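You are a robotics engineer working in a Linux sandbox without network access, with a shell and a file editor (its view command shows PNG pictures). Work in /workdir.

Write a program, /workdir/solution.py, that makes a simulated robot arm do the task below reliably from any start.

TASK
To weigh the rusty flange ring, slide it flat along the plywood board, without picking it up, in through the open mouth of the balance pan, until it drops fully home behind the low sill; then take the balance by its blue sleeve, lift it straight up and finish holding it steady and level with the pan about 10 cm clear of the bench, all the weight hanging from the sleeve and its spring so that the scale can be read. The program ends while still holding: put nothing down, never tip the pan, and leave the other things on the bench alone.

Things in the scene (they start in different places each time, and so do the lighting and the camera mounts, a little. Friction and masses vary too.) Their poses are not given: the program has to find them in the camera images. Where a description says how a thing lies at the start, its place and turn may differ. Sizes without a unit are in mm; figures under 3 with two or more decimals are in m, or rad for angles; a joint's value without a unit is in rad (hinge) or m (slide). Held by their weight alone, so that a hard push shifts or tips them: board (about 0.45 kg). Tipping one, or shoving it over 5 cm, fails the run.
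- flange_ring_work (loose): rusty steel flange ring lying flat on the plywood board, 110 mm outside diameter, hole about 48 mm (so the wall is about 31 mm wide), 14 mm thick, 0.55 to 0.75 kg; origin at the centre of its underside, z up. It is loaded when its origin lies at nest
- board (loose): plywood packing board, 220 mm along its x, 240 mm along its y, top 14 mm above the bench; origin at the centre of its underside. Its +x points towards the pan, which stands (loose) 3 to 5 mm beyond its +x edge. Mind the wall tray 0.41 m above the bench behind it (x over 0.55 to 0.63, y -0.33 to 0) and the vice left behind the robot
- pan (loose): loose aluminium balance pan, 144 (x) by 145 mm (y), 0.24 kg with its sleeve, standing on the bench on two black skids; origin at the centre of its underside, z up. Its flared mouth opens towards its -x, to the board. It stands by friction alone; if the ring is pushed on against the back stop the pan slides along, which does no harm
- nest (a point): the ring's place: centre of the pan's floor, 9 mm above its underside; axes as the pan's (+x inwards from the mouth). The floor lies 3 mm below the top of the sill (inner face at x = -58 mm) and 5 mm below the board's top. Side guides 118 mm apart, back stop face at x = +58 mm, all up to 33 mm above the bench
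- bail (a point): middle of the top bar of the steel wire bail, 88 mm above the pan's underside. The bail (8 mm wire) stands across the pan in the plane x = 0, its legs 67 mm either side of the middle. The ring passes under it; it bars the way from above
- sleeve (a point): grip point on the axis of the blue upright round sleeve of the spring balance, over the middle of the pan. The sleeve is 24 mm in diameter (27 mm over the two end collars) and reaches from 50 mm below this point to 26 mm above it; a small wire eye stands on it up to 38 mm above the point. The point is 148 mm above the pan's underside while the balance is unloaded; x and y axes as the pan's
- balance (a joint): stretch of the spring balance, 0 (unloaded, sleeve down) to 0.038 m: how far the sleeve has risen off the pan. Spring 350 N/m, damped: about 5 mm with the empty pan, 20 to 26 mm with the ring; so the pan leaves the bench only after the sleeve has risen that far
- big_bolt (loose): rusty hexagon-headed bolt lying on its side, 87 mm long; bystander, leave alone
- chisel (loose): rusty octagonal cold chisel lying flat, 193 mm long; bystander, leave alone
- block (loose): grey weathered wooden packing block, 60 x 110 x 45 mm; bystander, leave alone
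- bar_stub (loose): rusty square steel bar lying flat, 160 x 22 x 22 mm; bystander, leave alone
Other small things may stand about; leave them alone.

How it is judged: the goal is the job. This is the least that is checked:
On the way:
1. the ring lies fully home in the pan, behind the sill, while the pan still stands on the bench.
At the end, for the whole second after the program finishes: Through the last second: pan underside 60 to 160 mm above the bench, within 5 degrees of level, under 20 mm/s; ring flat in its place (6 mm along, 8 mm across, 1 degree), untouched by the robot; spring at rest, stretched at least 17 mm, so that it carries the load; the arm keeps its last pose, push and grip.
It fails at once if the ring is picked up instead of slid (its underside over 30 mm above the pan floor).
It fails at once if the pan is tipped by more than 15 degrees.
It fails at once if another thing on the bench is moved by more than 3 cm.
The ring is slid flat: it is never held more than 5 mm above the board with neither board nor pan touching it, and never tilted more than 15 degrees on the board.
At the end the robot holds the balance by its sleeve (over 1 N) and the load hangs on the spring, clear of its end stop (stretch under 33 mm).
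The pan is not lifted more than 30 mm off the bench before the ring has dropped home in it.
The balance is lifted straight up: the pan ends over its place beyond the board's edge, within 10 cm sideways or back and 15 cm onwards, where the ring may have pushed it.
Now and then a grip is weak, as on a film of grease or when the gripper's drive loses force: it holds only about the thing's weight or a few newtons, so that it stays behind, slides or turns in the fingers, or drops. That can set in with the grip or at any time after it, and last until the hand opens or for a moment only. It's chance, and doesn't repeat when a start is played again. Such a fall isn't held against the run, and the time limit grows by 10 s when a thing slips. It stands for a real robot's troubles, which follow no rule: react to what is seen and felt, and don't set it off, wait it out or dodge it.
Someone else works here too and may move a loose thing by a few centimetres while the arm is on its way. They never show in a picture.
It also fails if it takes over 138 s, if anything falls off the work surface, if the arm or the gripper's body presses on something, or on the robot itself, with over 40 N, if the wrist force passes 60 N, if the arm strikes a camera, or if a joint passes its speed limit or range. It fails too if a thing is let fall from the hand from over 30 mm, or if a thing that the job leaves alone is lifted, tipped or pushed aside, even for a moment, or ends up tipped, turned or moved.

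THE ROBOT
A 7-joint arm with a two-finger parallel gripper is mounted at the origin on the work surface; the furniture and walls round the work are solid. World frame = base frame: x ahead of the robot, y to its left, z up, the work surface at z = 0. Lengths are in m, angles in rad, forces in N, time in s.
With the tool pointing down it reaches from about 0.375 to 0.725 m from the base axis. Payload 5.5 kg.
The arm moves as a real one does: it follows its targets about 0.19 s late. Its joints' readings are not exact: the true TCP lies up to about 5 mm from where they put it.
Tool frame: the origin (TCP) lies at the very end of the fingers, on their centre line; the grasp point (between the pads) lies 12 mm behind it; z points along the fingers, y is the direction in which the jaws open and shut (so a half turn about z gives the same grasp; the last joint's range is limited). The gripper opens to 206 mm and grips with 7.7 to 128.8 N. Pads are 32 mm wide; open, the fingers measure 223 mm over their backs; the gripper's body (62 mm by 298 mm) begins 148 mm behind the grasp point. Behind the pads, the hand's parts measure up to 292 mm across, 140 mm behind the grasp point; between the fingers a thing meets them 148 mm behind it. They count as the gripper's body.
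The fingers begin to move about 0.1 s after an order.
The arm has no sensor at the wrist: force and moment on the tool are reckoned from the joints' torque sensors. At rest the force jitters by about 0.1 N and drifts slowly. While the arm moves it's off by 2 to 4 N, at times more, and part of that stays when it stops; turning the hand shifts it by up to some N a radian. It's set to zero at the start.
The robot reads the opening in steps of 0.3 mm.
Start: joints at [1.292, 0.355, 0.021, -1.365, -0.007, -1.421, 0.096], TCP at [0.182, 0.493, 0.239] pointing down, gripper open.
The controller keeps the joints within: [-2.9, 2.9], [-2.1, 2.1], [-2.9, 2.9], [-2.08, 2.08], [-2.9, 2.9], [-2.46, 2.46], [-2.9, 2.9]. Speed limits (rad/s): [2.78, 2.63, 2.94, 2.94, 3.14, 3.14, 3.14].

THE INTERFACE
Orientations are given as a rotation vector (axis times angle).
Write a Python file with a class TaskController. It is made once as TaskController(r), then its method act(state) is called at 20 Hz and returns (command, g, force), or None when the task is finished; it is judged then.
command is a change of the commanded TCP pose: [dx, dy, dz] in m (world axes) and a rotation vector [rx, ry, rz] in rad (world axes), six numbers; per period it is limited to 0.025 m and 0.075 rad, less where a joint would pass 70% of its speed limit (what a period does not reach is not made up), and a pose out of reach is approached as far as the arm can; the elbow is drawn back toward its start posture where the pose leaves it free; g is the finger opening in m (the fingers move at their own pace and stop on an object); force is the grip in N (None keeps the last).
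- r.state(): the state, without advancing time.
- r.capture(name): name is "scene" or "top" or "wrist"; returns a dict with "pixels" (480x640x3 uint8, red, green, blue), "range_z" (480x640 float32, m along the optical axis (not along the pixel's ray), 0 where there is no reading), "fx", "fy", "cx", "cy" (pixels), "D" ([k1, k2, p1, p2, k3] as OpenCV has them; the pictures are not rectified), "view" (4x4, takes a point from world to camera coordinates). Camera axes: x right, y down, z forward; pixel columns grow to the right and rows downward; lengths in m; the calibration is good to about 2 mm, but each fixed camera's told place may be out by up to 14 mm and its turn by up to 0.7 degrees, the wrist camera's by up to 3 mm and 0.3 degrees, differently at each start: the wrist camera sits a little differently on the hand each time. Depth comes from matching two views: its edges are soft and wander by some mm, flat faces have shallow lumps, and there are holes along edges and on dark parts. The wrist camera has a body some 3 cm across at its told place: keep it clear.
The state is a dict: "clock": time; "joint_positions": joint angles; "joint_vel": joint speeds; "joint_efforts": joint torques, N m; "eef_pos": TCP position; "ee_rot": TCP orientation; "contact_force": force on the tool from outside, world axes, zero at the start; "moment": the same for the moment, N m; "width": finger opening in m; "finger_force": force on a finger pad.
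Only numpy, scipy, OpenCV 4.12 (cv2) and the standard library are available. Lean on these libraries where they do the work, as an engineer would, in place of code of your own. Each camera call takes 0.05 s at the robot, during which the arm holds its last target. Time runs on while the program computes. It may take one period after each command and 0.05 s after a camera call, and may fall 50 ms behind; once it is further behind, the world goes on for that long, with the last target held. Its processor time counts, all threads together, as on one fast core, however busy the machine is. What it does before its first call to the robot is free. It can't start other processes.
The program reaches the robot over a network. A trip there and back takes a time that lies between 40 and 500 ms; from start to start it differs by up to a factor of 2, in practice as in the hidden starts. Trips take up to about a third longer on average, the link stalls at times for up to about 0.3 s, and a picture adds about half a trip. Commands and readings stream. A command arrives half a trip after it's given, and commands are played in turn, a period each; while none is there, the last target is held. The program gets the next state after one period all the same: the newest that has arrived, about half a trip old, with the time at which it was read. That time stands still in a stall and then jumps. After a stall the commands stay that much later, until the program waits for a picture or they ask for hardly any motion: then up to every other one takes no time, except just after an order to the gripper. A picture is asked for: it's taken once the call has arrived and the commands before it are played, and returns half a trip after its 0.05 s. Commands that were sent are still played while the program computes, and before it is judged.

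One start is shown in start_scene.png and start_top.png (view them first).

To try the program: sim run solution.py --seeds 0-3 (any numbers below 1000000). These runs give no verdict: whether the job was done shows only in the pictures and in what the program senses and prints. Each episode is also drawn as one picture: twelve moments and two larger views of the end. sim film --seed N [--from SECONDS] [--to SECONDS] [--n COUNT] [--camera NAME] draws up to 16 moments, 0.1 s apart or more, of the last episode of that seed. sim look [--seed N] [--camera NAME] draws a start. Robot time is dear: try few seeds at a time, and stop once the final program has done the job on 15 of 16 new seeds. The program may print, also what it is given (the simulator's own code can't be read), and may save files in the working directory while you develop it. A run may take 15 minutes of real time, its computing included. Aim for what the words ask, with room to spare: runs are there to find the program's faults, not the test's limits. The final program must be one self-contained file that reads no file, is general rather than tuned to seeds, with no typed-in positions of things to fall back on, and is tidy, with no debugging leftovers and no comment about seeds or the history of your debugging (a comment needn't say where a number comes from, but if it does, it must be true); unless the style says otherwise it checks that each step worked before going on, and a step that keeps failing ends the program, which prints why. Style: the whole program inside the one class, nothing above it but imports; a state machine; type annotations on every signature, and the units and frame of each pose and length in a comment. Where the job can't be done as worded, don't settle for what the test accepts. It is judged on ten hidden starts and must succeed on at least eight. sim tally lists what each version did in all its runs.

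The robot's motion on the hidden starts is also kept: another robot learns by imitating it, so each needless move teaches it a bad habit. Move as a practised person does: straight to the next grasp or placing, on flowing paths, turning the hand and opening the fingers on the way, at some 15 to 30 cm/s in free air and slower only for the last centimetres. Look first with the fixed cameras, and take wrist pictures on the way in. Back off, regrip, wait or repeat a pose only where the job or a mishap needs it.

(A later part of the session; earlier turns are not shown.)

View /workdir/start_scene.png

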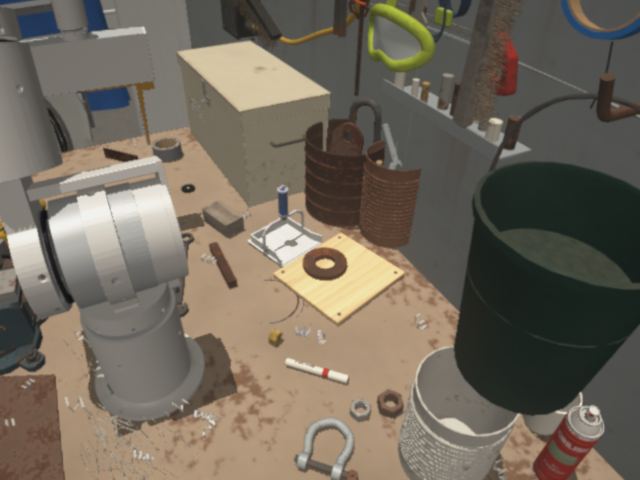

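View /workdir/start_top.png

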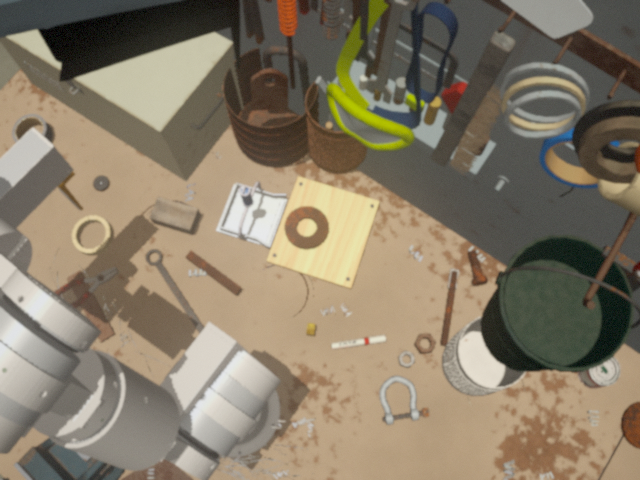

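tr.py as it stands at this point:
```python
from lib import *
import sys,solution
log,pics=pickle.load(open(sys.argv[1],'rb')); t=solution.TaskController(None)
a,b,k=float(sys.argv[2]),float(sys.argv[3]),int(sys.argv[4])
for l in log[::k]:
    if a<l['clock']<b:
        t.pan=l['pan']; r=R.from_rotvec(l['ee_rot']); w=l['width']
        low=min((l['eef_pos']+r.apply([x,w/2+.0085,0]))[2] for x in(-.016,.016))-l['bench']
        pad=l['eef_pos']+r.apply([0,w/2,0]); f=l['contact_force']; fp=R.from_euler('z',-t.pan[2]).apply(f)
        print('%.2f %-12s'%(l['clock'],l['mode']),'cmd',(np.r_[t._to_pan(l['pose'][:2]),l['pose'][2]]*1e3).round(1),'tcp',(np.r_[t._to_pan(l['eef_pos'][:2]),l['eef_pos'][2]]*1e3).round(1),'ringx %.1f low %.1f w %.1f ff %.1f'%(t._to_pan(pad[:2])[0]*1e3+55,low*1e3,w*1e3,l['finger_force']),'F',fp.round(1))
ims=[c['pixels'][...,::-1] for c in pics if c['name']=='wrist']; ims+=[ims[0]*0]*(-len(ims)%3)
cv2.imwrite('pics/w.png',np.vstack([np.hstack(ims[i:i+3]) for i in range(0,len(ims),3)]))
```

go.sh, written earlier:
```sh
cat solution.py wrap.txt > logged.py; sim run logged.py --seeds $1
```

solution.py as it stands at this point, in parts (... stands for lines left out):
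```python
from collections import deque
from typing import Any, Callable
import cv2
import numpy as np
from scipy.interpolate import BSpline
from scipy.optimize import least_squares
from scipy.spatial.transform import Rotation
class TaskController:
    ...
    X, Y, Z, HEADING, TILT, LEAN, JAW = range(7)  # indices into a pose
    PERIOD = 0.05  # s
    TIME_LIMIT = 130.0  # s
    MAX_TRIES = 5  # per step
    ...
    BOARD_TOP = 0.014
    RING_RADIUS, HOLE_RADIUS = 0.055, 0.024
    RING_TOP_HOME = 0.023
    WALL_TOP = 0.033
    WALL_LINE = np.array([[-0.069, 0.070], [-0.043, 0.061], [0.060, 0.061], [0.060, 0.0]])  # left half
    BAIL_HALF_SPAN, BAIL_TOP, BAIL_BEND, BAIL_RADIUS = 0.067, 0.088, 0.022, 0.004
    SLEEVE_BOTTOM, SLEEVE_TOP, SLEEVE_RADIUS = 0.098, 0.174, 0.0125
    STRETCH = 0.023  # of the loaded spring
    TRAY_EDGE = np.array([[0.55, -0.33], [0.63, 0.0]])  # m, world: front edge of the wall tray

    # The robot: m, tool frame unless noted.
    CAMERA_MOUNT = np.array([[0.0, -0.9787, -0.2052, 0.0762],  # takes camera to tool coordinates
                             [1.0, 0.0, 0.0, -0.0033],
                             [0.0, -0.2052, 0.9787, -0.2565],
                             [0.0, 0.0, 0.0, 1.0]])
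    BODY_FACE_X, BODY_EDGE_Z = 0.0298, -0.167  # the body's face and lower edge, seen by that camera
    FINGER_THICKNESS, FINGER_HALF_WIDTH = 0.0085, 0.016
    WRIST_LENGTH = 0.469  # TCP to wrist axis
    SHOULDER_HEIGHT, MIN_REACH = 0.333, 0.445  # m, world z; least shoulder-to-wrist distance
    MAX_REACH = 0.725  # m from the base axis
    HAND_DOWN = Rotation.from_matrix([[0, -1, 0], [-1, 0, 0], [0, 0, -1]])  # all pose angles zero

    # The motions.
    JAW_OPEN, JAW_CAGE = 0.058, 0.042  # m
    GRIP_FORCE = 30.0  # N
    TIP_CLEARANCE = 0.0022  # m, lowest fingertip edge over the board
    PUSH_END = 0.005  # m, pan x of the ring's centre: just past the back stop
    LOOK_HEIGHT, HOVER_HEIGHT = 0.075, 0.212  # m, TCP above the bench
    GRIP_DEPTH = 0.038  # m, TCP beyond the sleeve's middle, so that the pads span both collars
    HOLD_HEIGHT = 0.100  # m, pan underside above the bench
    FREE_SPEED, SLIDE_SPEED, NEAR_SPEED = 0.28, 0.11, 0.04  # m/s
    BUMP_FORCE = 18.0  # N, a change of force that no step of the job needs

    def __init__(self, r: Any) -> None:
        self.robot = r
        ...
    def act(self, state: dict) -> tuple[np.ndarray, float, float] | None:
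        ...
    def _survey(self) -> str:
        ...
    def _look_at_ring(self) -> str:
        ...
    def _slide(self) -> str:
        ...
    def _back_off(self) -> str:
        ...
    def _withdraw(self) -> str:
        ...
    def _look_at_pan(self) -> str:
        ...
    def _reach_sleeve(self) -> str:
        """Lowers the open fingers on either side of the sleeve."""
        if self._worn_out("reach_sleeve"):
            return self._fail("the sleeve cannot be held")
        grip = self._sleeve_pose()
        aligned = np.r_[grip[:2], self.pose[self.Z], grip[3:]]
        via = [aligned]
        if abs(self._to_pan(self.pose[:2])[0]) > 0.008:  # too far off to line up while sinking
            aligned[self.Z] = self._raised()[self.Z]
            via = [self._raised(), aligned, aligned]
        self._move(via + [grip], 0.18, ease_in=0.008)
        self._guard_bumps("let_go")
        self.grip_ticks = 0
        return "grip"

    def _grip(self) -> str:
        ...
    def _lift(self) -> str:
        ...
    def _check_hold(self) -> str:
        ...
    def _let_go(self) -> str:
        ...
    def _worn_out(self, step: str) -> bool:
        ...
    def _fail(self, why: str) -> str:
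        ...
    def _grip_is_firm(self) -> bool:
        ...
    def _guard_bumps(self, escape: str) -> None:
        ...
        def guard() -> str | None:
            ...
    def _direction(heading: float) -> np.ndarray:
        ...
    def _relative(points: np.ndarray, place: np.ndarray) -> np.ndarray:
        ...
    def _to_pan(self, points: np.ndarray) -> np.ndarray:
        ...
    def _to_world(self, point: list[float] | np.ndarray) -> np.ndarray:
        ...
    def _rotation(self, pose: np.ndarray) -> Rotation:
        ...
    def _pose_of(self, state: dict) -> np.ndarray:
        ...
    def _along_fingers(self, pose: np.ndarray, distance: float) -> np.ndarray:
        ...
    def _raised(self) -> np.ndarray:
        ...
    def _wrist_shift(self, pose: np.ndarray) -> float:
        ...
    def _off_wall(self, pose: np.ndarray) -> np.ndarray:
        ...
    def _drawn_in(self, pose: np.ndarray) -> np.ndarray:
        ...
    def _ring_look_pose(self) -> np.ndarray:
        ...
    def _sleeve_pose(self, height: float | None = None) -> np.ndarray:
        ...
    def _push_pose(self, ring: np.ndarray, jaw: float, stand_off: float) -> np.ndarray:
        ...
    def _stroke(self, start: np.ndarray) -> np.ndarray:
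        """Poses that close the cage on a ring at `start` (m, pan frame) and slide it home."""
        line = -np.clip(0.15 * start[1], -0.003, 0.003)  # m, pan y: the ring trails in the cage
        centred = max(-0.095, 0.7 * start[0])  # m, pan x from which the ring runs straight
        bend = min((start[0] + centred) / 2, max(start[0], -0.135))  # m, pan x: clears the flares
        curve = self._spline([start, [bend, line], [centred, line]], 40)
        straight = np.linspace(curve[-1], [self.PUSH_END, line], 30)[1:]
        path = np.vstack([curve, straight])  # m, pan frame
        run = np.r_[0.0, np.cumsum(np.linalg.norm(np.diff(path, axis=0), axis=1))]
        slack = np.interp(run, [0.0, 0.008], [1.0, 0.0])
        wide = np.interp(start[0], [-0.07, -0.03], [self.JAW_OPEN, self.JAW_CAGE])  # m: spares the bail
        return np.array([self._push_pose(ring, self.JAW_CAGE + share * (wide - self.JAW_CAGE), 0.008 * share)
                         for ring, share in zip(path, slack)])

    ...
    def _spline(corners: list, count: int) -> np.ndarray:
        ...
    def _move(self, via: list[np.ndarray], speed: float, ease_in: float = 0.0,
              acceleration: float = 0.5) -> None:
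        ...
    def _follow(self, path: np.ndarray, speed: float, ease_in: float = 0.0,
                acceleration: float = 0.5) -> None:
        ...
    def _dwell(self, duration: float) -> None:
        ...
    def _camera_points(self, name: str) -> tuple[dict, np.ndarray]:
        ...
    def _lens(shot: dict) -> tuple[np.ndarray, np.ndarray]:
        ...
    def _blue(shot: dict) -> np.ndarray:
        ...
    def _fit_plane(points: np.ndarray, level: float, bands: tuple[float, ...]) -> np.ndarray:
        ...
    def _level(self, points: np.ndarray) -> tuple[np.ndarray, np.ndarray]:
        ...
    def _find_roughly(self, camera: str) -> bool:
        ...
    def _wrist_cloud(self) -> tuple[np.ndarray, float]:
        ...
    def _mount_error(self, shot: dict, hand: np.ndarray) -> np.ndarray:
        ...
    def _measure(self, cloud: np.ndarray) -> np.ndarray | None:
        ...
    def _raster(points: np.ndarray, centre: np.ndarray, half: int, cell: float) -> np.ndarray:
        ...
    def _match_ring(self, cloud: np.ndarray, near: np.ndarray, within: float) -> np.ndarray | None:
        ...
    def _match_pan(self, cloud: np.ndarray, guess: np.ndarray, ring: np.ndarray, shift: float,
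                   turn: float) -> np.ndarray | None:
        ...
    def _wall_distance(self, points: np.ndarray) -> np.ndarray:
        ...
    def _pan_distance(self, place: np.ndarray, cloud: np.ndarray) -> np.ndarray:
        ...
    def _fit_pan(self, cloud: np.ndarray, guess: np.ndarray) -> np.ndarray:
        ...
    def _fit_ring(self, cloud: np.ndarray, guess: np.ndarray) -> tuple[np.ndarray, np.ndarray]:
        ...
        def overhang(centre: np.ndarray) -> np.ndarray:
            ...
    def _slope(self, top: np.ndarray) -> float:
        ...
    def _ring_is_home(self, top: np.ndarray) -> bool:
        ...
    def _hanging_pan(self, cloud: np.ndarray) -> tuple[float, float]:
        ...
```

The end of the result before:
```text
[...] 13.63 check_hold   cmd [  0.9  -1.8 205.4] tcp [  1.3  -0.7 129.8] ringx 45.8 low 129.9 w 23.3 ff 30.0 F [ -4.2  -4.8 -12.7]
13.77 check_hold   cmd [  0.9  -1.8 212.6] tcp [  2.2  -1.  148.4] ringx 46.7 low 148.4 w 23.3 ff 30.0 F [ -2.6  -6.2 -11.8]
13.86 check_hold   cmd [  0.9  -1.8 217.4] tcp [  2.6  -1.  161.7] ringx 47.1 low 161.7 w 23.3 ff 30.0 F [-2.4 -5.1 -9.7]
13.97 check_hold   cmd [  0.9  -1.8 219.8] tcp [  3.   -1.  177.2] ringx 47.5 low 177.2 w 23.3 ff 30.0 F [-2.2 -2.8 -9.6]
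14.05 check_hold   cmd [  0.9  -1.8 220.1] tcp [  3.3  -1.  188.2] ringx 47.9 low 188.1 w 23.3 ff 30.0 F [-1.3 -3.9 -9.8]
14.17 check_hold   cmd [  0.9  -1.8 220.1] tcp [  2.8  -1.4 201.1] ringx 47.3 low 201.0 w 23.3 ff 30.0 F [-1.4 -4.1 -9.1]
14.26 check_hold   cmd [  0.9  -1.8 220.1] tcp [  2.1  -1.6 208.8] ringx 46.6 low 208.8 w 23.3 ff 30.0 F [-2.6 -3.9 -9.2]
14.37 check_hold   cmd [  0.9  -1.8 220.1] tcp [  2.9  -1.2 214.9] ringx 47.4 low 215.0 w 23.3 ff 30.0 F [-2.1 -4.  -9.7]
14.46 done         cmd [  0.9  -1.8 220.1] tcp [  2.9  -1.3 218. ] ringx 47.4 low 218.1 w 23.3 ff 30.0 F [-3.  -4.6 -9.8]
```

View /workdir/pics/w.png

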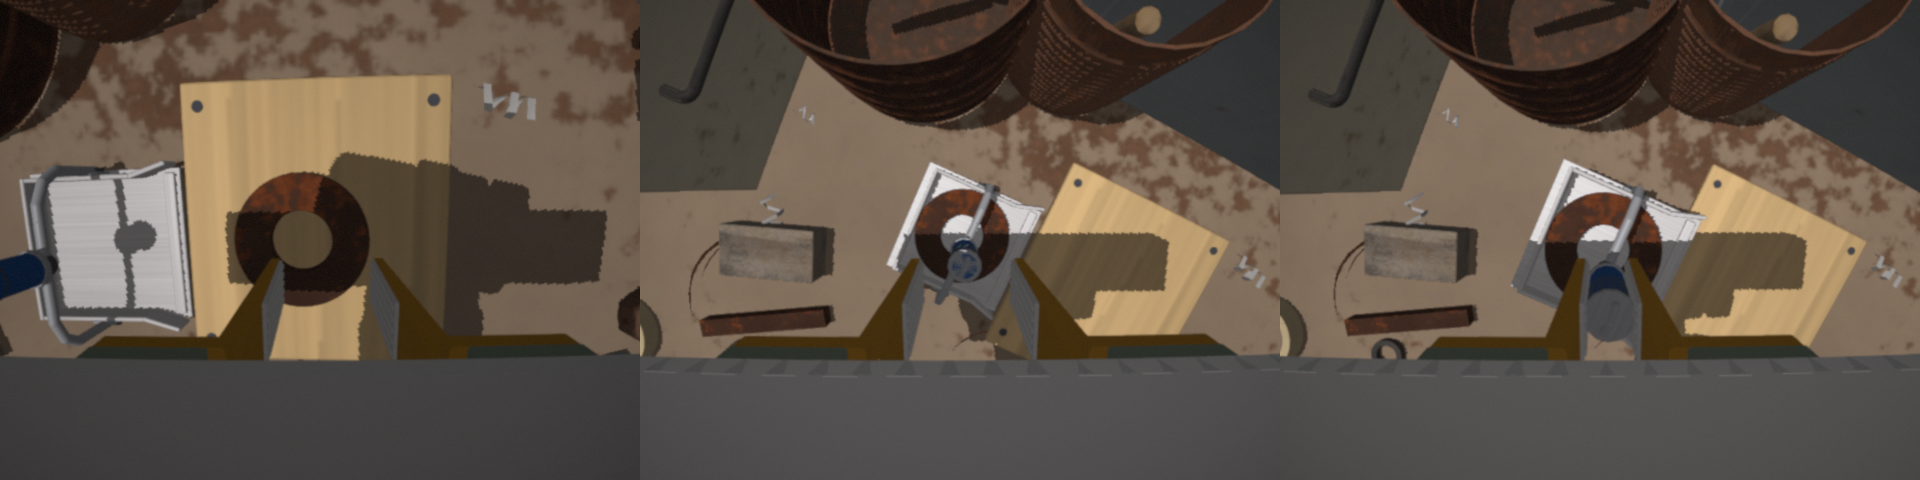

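```bash
cd /workdir; python3 - <<'E'
s=open('solution.py').read()
def rep(a,b):
    global s
    assert s.count(a)==1,a
    s=s.replace(a,b)
rep('''        self._move(via + [grip], 0.18, ease_in=0.008)
''','''        self._move(via + [grip], 0.18, ease_in=0.008)
        self._dwell(0.1)
        # Closing on a slightly higher target stops the lagging arm from pressing the sleeve down.
        self.queue.append(grip + 0.002 * np.eye(7)[self.Z])
''')
rep("GRIP_DEPTH = 0.038  # m, TCP beyond the sleeve's middle, so that the pads span both collars","GRIP_DEPTH = 0.030  # m, TCP beyond the sleeve's middle: the long pads cover most of it")
rep("0.15 * start[1]","0.8 * start[1]")
open('solution.py','w').write(s)
E
cat solution.py wrap.txt > touch.py; cat >> touch.py <<'E'
_B2=TaskController
class TaskController(_B2):
    def _slide(s):
        p=s._push_pose(s._to_pan(s.ring),.058,.008); p[2]+=.001
        s._move([s._along_fingers(p,-.035),s._along_fingers(p,-.02),p],.15,ease_in=.02); s._dwell(.5)
        for i in range(70):
            q=p.copy(); q[2]-=i*.0001; s.queue.append(q)
        s.n=0
        def g():
            s.n+=1; f=s.reading['contact_force'][2]
            if len(s.queue)>62: s.f0=f
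            return 'done' if f-s.f0>7 else None
        s.guard=g
        return 'done'
E
sim run touch.py --seeds 1-3 | tee out.txt; for f in $(grep -o 'logs/.*pkl' out.txt); do echo $f; python3 tr.py $f 6.3 20 3 | cut -c1-5,66-; done
```

```text
seed 1: ran (10.79 s, 0.2 s of it while the program computed)
  peaks (forces smoothed over 0.04 s; joint_speed as a share of its limit): {'wrist_N': 33.94, 'joint_speed': 0.23}
  printed:
      rough scene True [0.4777 0.0712 1.5685] [ 0.486 -0.102]
      4.3 look_at_ring pan [0.4662 0.0777 1.5567] ring [ 0.4789 -0.1051] rel [-182.6  -15.3] bench -2.4 mount [-0.9 -1.4 -0.6] slope 0.04 top 28.5
      log /workdir/logs/22359_1830.pkl
seed 2: ran (10.76 s, 0.22 s of it while the program computed)
  peaks (forces smoothed over 0.04 s; joint_speed as a share of its limit): {'wrist_N': 31.51, 'joint_speed': 0.24}
  printed:
      rough scene True [ 0.5063 -0.0303  1.2959] [ 0.48  -0.192]
      4.5 look_at_ring pan [ 0.5043 -0.0423  1.3107] ring [ 0.4789 -0.209 ] rel [-167.6  -18.3] bench -2.3 mount [-2.1  1.1  0.8] slope 0.07 top 28.5
      log /workdir/logs/22360_1836.pkl
seed 3: ran (9.73 s, 0.19 s of it while the program computed)
  peaks (forces smoothed over 0.04 s; joint_speed as a share of its limit): {'wrist_N': 31.32, 'joint_speed': 0.27}
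  printed:
      rough scene True [0.4525 0.0471 1.6777] [ 0.411 -0.114]
      4.0 look_at_ring pan [0.4506 0.0422 1.6084] ring [ 0.4127 -0.1188] rel [-159.4   43.9] bench -1.7 mount [ 0.4  0.8 -1.4] slope 0.08 top 28.6
      log /workdir/logs/22358_1833.pkl
seed 1 drawn, picture: /workdir/pics/film_11_1.png
seed 2 drawn, picture: /workdir/pics/film_11_2.png
seed 3 drawn, picture: /workdir/pics/film_11_3.png
3 run
logs/22359_1830.pkl
6.33  52.9] ringx -187.7 low 51.8 w 57.9 ff 0.0 F [ 2.   7.6 -0.1]
6.44  45.2] ringx -190.9 low 44.3 w 57.9 ff 0.0 F [ 2.   7.2 -0. ]
6.62  37.3] ringx -192.4 low 36.4 w 57.9 ff 0.0 F [1.5 4.7 0.8]
6.78  31.9] ringx -191.1 low 30.9 w 57.9 ff 0.0 F [1.3 5.1 0.9]
6.94  26.5] ringx -190.8 low 25.5 w 57.9 ff 0.0 F [2. 4. 1.]
7.09  20.7] ringx -190.2 low 19.7 w 57.9 ff 0.0 F [1.  3.7 0.4]
7.22  18.6] ringx -189.9 low 17.6 w 57.9 ff 0.0 F [0.9 4.4 0.8]
7.39  18.1] ringx -189.4 low 17.0 w 57.9 ff 0.0 F [0.1 4.7 1.1]
7.51  17.6] ringx -189.0 low 16.5 w 57.9 ff 0.0 F [0.5 5.2 1. ]
7.66  17.1] ringx -189.6 low 16.1 w 57.9 ff 0.0 F [0.6 5.  1. ]
7.81  16.8] ringx -189.9 low 15.8 w 57.9 ff 0.0 F [0.8 4.3 0.9]
7.98  17.5] ringx -190.1 low 16.5 w 57.9 ff 0.0 F [0.2 4.4 0.9]
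8.14  17.7] ringx -190.1 low 16.7 w 57.9 ff 0.0 F [0.5 4.4 1. ]
8.27  17.5] ringx -190.2 low 16.4 w 57.9 ff 0.0 F [0.5 4.6 0.7]
8.43  17.1] ringx -190.2 low 16.1 w 57.9 ff 0.0 F [0.3 4.8 1. ]
8.58  16.9] ringx -190.2 low 15.9 w 57.9 ff 0.0 F [0.4 4.8 1.1]
8.71  16.6] ringx -190.2 low 15.6 w 57.9 ff 0.3 F [0.3 4.9 1.8]
8.86  16.4] ringx -190.2 low 15.4 w 57.9 ff 2.0 F [1.  5.8 5.4]
logs/22360_1836.pkl
6.33  47.8] ringx -174.7 low 46.6 w 57.9 ff 0.0 F [-3.2 -1.8  0. ]
6.53  38. ] ringx -176.3 low 36.8 w 57.9 ff 0.0 F [-3.6  1.5 -0.2]
6.67  31.8] ringx -175.4 low 30.6 w 57.9 ff 0.0 F [-2.7  1.7  0.2]
6.83  26. ] ringx -175.1 low 24.8 w 57.9 ff 0.0 F [-2.5  0.8  0.5]
6.97  21.2] ringx -175.2 low 20.0 w 57.9 ff 0.0 F [-2.1  0.9  0.3]
7.12  18.8] ringx -175.1 low 17.6 w 57.9 ff 0.0 F [-2.5  1.3  0.7]
7.27  18. ] ringx -175.2 low 16.8 w 57.9 ff 0.0 F [-2.3  1.8  1.2]
7.37  17.4] ringx -175.2 low 16.2 w 57.9 ff 0.0 F [-1.9  1.9  1.1]
7.53  16.7] ringx -175.1 low 15.6 w 57.9 ff 0.2 F [-1.9  1.4  1.3]
7.72  17.8] ringx -175.1 low 16.6 w 57.9 ff 0.0 F [-2.1  1.9 -0.3]
7.88  18.1] ringx -175.2 low 16.9 w 57.9 ff 0.0 F [-2.2  2.4 -0.6]
8.01  17.9] ringx -175.1 low 16.7 w 57.9 ff 0.0 F [-2.1  2.2 -0.4]
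8.17  17.7] ringx -175.2 low 16.5 w 57.9 ff 0.0 F [-2.1  2.2 -0.2]
8.30  17.4] ringx -175.2 low 16.2 w 57.9 ff 0.0 F [-1.9  2.4 -0.1]
8.47  17.1] ringx -175.1 low 15.9 w 57.9 ff 0.0 F [-2.1  2.  -0.1]
8.62  16.8] ringx -175.2 low 15.6 w 57.9 ff 0.0 F [-2.4  2.1 -0.1]
8.77  16.5] ringx -175.2 low 15.4 w 57.9 ff 1.2 F [-2.2  2.6  2. ]
8.87  16.4] ringx -175.2 low 15.2 w 57.9 ff 2.5 F [-1.6  2.9  5.1]
9.07  16.2] ringx -175.2 low 15.0 w 57.9 ff 5.7 F [-0.9  4.5 11.2]
logs/22358_1833.pkl
6.38  17.8] ringx -166.3 low 17.3 w 57.9 ff 0.0 F [-1.5 -1.4 -0.5]
6.53  17.1] ringx -165.7 low 16.5 w 57.9 ff 0.0 F [-1.3 -1.3  0.1]
6.66  16.5] ringx -166.2 low 16.0 w 57.9 ff 0.0 F [-0.8 -1.5  0.6]
6.82  16.5] ringx -166.6 low 16.1 w 57.9 ff 0.0 F [-0.9 -1.3  0.4]
6.93  17.1] ringx -166.8 low 16.7 w 57.9 ff 0.0 F [-0.6 -0.9  0.1]
7.10  17.3] ringx -166.9 low 16.9 w 57.9 ff 0.0 F [-0.9 -0.4 -0.1]
7.25  17.1] ringx -167.0 low 16.6 w 57.9 ff 0.0 F [-1.1 -0.9 -0.1]
7.40  16.8] ringx -167.0 low 16.4 w 57.9 ff 0.0 F [-1.1 -0.5 -0.2]
7.57  16.5] ringx -167.0 low 16.1 w 57.9 ff 0.0 F [-1.2 -0.6 -0.3]
7.71  16.2] ringx -167.0 low 15.8 w 57.9 ff 0.0 F [-1.1 -0.6  0.2]
7.83  16. ] ringx -167.0 low 15.5 w 57.9 ff 0.0 F [-1.1 -0.7 -0.1]
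8.01  15.7] ringx -167.0 low 15.2 w 57.9 ff 1.8 F [-0.8 -0.4  3.7]
```

```bash
cd /workdir; sed -i 's/0.0298, -0.167 /0.0298, -0.1685 /; s/TIP_CLEARANCE = 0.0022/TIP_CLEARANCE = 0.0028/' solution.py; sh go.sh 1-5
```

```text
seed 1: ran (38.09 s, 0.57 s of it while the program computed)
  peaks (forces smoothed over 0.04 s; joint_speed as a share of its limit): {'wrist_N': 11.16, 'joint_speed': 0.23}
  printed:
      rough scene True [0.4777 0.0712 1.5685] [ 0.486 -0.102]
      4.3 look_at_ring pan [0.4661 0.0777 1.5574] ring [ 0.4788 -0.1052] rel [-182.7  -15.1] bench -0.8 mount [-0.9 -1.4  1. ] slope 0.04 top 28.5
      10.7 look_at_pan pan [0.4673 0.077  1.543 ] ring [0.4641 0.0801] rel [3.  3.3] bench -0.7 mount [-0.9 -1.4  1.2] slope 0.08 top 23.6
      hold: slip -8.7 h 98.8 tilt 0.22 w 23.3 f 30.0 [-0.9 -0.7  1. ]
    the hold is not good (pan 99 mm up, tilted 0.2 deg, sleeve slipped -9 mm): gripping anew
      18.1 look_at_pan pan [0.4682 0.0778 1.548 ] ring [0.4663 0.0805] rel [2.7 1.9] bench -0.5 mount [-0.9 -1.4  1.2] slope 0.15 top 23.6
      hold: slip -8.5 h 99.1 tilt 0.27 w 23.3 f 30.0 [-0.9 -0.5  1. ]
    the hold is not good (pan 99 mm up, tilted 0.3 deg, sleeve slipped -8 mm): gripping anew
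      25.0 look_at_pan pan [0.4683 0.0784 1.5441] ring [0.4668 0.0806] rel [2.2 1.5] bench -0.5 mount [-0.9 -1.4  1.2] slope 0.04 top 23.5
      hold: slip -8.7 h 99.6 tilt 0.08 w 23.3 f 30.0 [-0.9 -0.7  1. ]
    the hold is not good (pan 100 mm up, tilted 0.1 deg, sleeve slipped -9 mm): gripping anew
      31.8 look_at_pan pan [0.4691 0.0794 1.5379] ring [0.4676 0.0813] rel [1.8 1.5] bench -0.5 mount [-0.9 -1.6  1.2] slope 0.11 top 23.6
      hold: slip 0.4 h 99.6 tilt 0.19 w 23.3 f 30.0 [-0.9 -0.7  1.2]
    holding the balance, the pan 100 mm above the bench
      log /workdir/logs/22440_1924.pkl
seed 2: ran (45.43 s, 0.61 s of it while the program computed)
  peaks (forces smoothed over 0.04 s; joint_speed as a share of its limit): {'wrist_N': 11.15, 'joint_speed': 0.27}
  printed:
      rough scene True [ 0.5063 -0.0303  1.2959] [ 0.48  -0.192]
      4.5 look_at_ring pan [ 0.5041 -0.0425  1.308 ] ring [ 0.4786 -0.2092] rel [-167.6  -18.7] bench -1.0 mount [-2.1  1.1  2.2] slope 0.07 top 28.5
      10.5 look_at_pan pan [ 0.5032 -0.0444  1.2851] ring [ 0.5043 -0.0424] rel [ 2.2 -0.5] bench -1.7 mount [-2.   1.2  2.2] slope 0.08 top 23.6
      hold: slip 12.0 h 98.0 tilt 0.06 w 23.3 f 30.0 [-2.1  0.1  2.2]
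    the hold is not good (pan 98 mm up, tilted 0.1 deg, sleeve slipped 12 mm): gripping anew
      17.5 look_at_pan pan [ 0.5045 -0.0442  1.2798] ring [ 0.5059 -0.0422] rel [ 2.3 -0.8] bench -1.4 mount [-2.1  1.1  2.2] slope 0.24 top 23.6
      hold: slip 9.2 h 99.2 tilt 0.43 w 23.3 f 30.0 [-2.1  0.3  2.2]
    the hold is not good (pan 99 mm up, tilted 0.4 deg, sleeve slipped 9 mm): gripping anew
      24.0 look_at_pan pan [ 0.5048 -0.0441  1.29  ] ring [ 0.5064 -0.0417] rel [ 2.8 -0.9] bench -1.4 mount [-2.1  1.2  2.2] slope 0.19 top 23.6
      hold: slip 9.9 h 99.1 tilt 0.08 w 23.3 f 30.0 [-2.   0.2  2.2]
    the hold is not good (pan 99 mm up, tilted 0.1 deg, sleeve slipped 10 mm): gripping anew
      30.6 look_at_pan pan [ 0.5061 -0.044   1.2874] ring [ 0.5074 -0.042 ] rel [ 2.3 -0.7] bench -1.4 mount [-2.   1.1  2.2] slope 0.23 top 23.6
      hold: slip -10.9 h 99.1 tilt 0.09 w 23.3 f 30.0 [-2.   0.3  2.2]
    the hold is not good (pan 99 mm up, tilted 0.1 deg, sleeve slipped -11 mm): gripping anew
      37.0 look_at_pan pan [ 0.5065 -0.0442  1.2925] ring [ 0.5082 -0.0419] rel [ 2.6 -1.1] bench -1.5 mount [-2.   1.   2.2] slope 0.19 top 23.7
      hold: slip -8.7 h 99.0 tilt 0.12 w 23.3 f 30.0 [-2.1  0.1  2.2]
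    the hold is not good (pan 99 mm up, tilted 0.1 deg, sleeve slipped -9 mm): gripping anew
      43.3 look_at_pan pan [ 0.5072 -0.0447  1.2905] ring [ 0.5089 -0.0418] rel [ 3.2 -0.9] bench -1.4 mount [-2.1  1.1  2.2] slope 0.20 top 23.6
    giving up: the sleeve cannot be held
      log /workdir/logs/22453_1927.pkl
seed 3: ran (16.09 s, 0.26 s of it while the program computed)
  peaks (forces smoothed over 0.04 s; joint_speed as a share of its limit): {'wrist_N': 10.32, 'joint_speed': 0.3}
  printed:
      rough scene True [0.4525 0.0471 1.6777] [ 0.411 -0.114]
      4.0 look_at_ring pan [0.4507 0.042  1.609 ] ring [ 0.4127 -0.119 ] rel [-159.4   44.2] bench -0.3 mount [0.4 0.8 0. ] slope 0.07 top 28.5
      9.9 look_at_pan pan [0.4512 0.0409 1.5969] ring [0.4501 0.0437] rel [2.8 1. ] bench -0.3 mount [0.4 0.7 0.2] slope 0.19 top 23.4
      hold: slip -3.6 h 99.8 tilt 0.35 w 23.3 f 30.0 [0.4 0.2 0.2]
    holding the balance, the pan 100 mm above the bench
      log /workdir/logs/22410_1928.pkl
seed 4: ran (17.27 s, 0.31 s of it while the program computed)
  peaks (forces smoothed over 0.04 s; joint_speed as a share of its limit): {'wrist_N': 9.9, 'joint_speed': 0.23}
  printed:
      rough scene True [0.4554 0.0496 1.4877] [ 0.465 -0.129]
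      4.3 look_at_ring pan [0.4625 0.0584 1.431 ] ring [ 0.4712 -0.1354] rel [-190.6  -35.6] bench 1.1 mount [1.4 0.5 3. ] slope 0.08 top 28.3
      10.8 look_at_pan pan [0.4633 0.0559 1.4203] ring [0.4668 0.0593] rel [ 3.8 -2.9] bench 1.8 mount [1.4 0.4 3. ] slope 0.03 top 23.3
      hold: slip -4.5 h 100.5 tilt 0.10 w 23.3 f 30.0 [ 1.4 -0.1  3. ]
    holding the balance, the pan 101 mm above the bench
      log /workdir/logs/22416_1930.pkl
seed 5: ran (42.15 s, 0.56 s of it while the program computed)
  peaks (forces smoothed over 0.04 s; joint_speed as a share of its limit): {'wrist_N': 10.51, 'joint_speed': 0.21}
  printed:
      rough scene True [0.4829 0.0277 1.3598] [ 0.411 -0.108]
      4.5 look_at_ring pan [0.4829 0.0327 1.342 ] ring [ 0.4097 -0.1098] rel [-155.4   38.9] bench 0.2 mount [2.5 1.4 2.4] slope 0.11 top 28.4
      10.3 look_at_pan pan [0.4826 0.0313 1.3308] ring [0.4804 0.0346] rel [2.7 2.9] bench -0.4 mount [2.5 1.3 2.2] slope 0.11 top 23.5
      hold: slip -6.0 h 99.9 tilt 0.09 w 23.3 f 30.0 [2.5 0.2 2.4]
    the hold is not good (pan 100 mm up, tilted 0.1 deg, sleeve slipped -6 mm): gripping anew
      17.3 look_at_pan pan [0.484  0.0316 1.3263] ring [0.4824 0.0354] rel [3.2 2.5] bench -0.4 mount [2.5 1.5 2.2] slope 0.03 top 23.6
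      hold: slip -8.7 h 100.9 tilt 0.10 w 23.3 f 30.0 [2.5 0.1 2.4]
    the hold is not good (pan 101 mm up, tilted 0.1 deg, sleeve slipped -9 mm): gripping anew
      23.6 look_at_pan pan [0.4852 0.0314 1.3313] ring [0.4833 0.0357] rel [3.8 2.8] bench -0.4 mount [2.5 1.3 2.2] slope 0.03 top 23.6
      hold: slip -9.1 h 101.1 tilt 0.16 w 23.3 f 30.0 [2.5 0.1 2.4]
    the hold is not good (pan 101 mm up, tilted 0.2 deg, sleeve slipped -9 mm): gripping anew
      29.9 look_at_pan pan [0.4864 0.0313 1.3312] ring [0.4845 0.0353] rel [3.4 2.7] bench -0.2 mount [2.5 1.5 2.4] slope 0.12 top 23.5
      hold: slip -8.8 h 100.9 tilt 0.25 w 23.3 f 30.0 [2.5 0.1 2.4]
    the hold is not good (pan 101 mm up, tilted 0.2 deg, sleeve slipped -9 mm): gripping anew
      36.2 look_at_pan pan [0.4876 0.0312 1.3373] ring [0.4861 0.0355] rel [3.9 2.6] bench -0.2 mount [2.5 1.4 2.4] slope 0.10 top 23.6
      hold: slip 0.7 h 101.1 tilt 0.18 w 23.3 f 30.0 [2.5 0.  2.2]
    holding the balance, the pan 101 mm above the bench
      log /workdir/logs/22475_1958.pkl
seed 1 drawn, picture: /workdir/pics/film_16_1.png
seed 2 drawn, picture: /workdir/pics/film_16_2.png
seed 3 drawn, picture: /workdir/pics/film_16_3.png
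seed 4 drawn, picture: /workdir/pics/film_16_4.png
seed 5 drawn, picture: /workdir/pics/film_16_5.png
5 run
```

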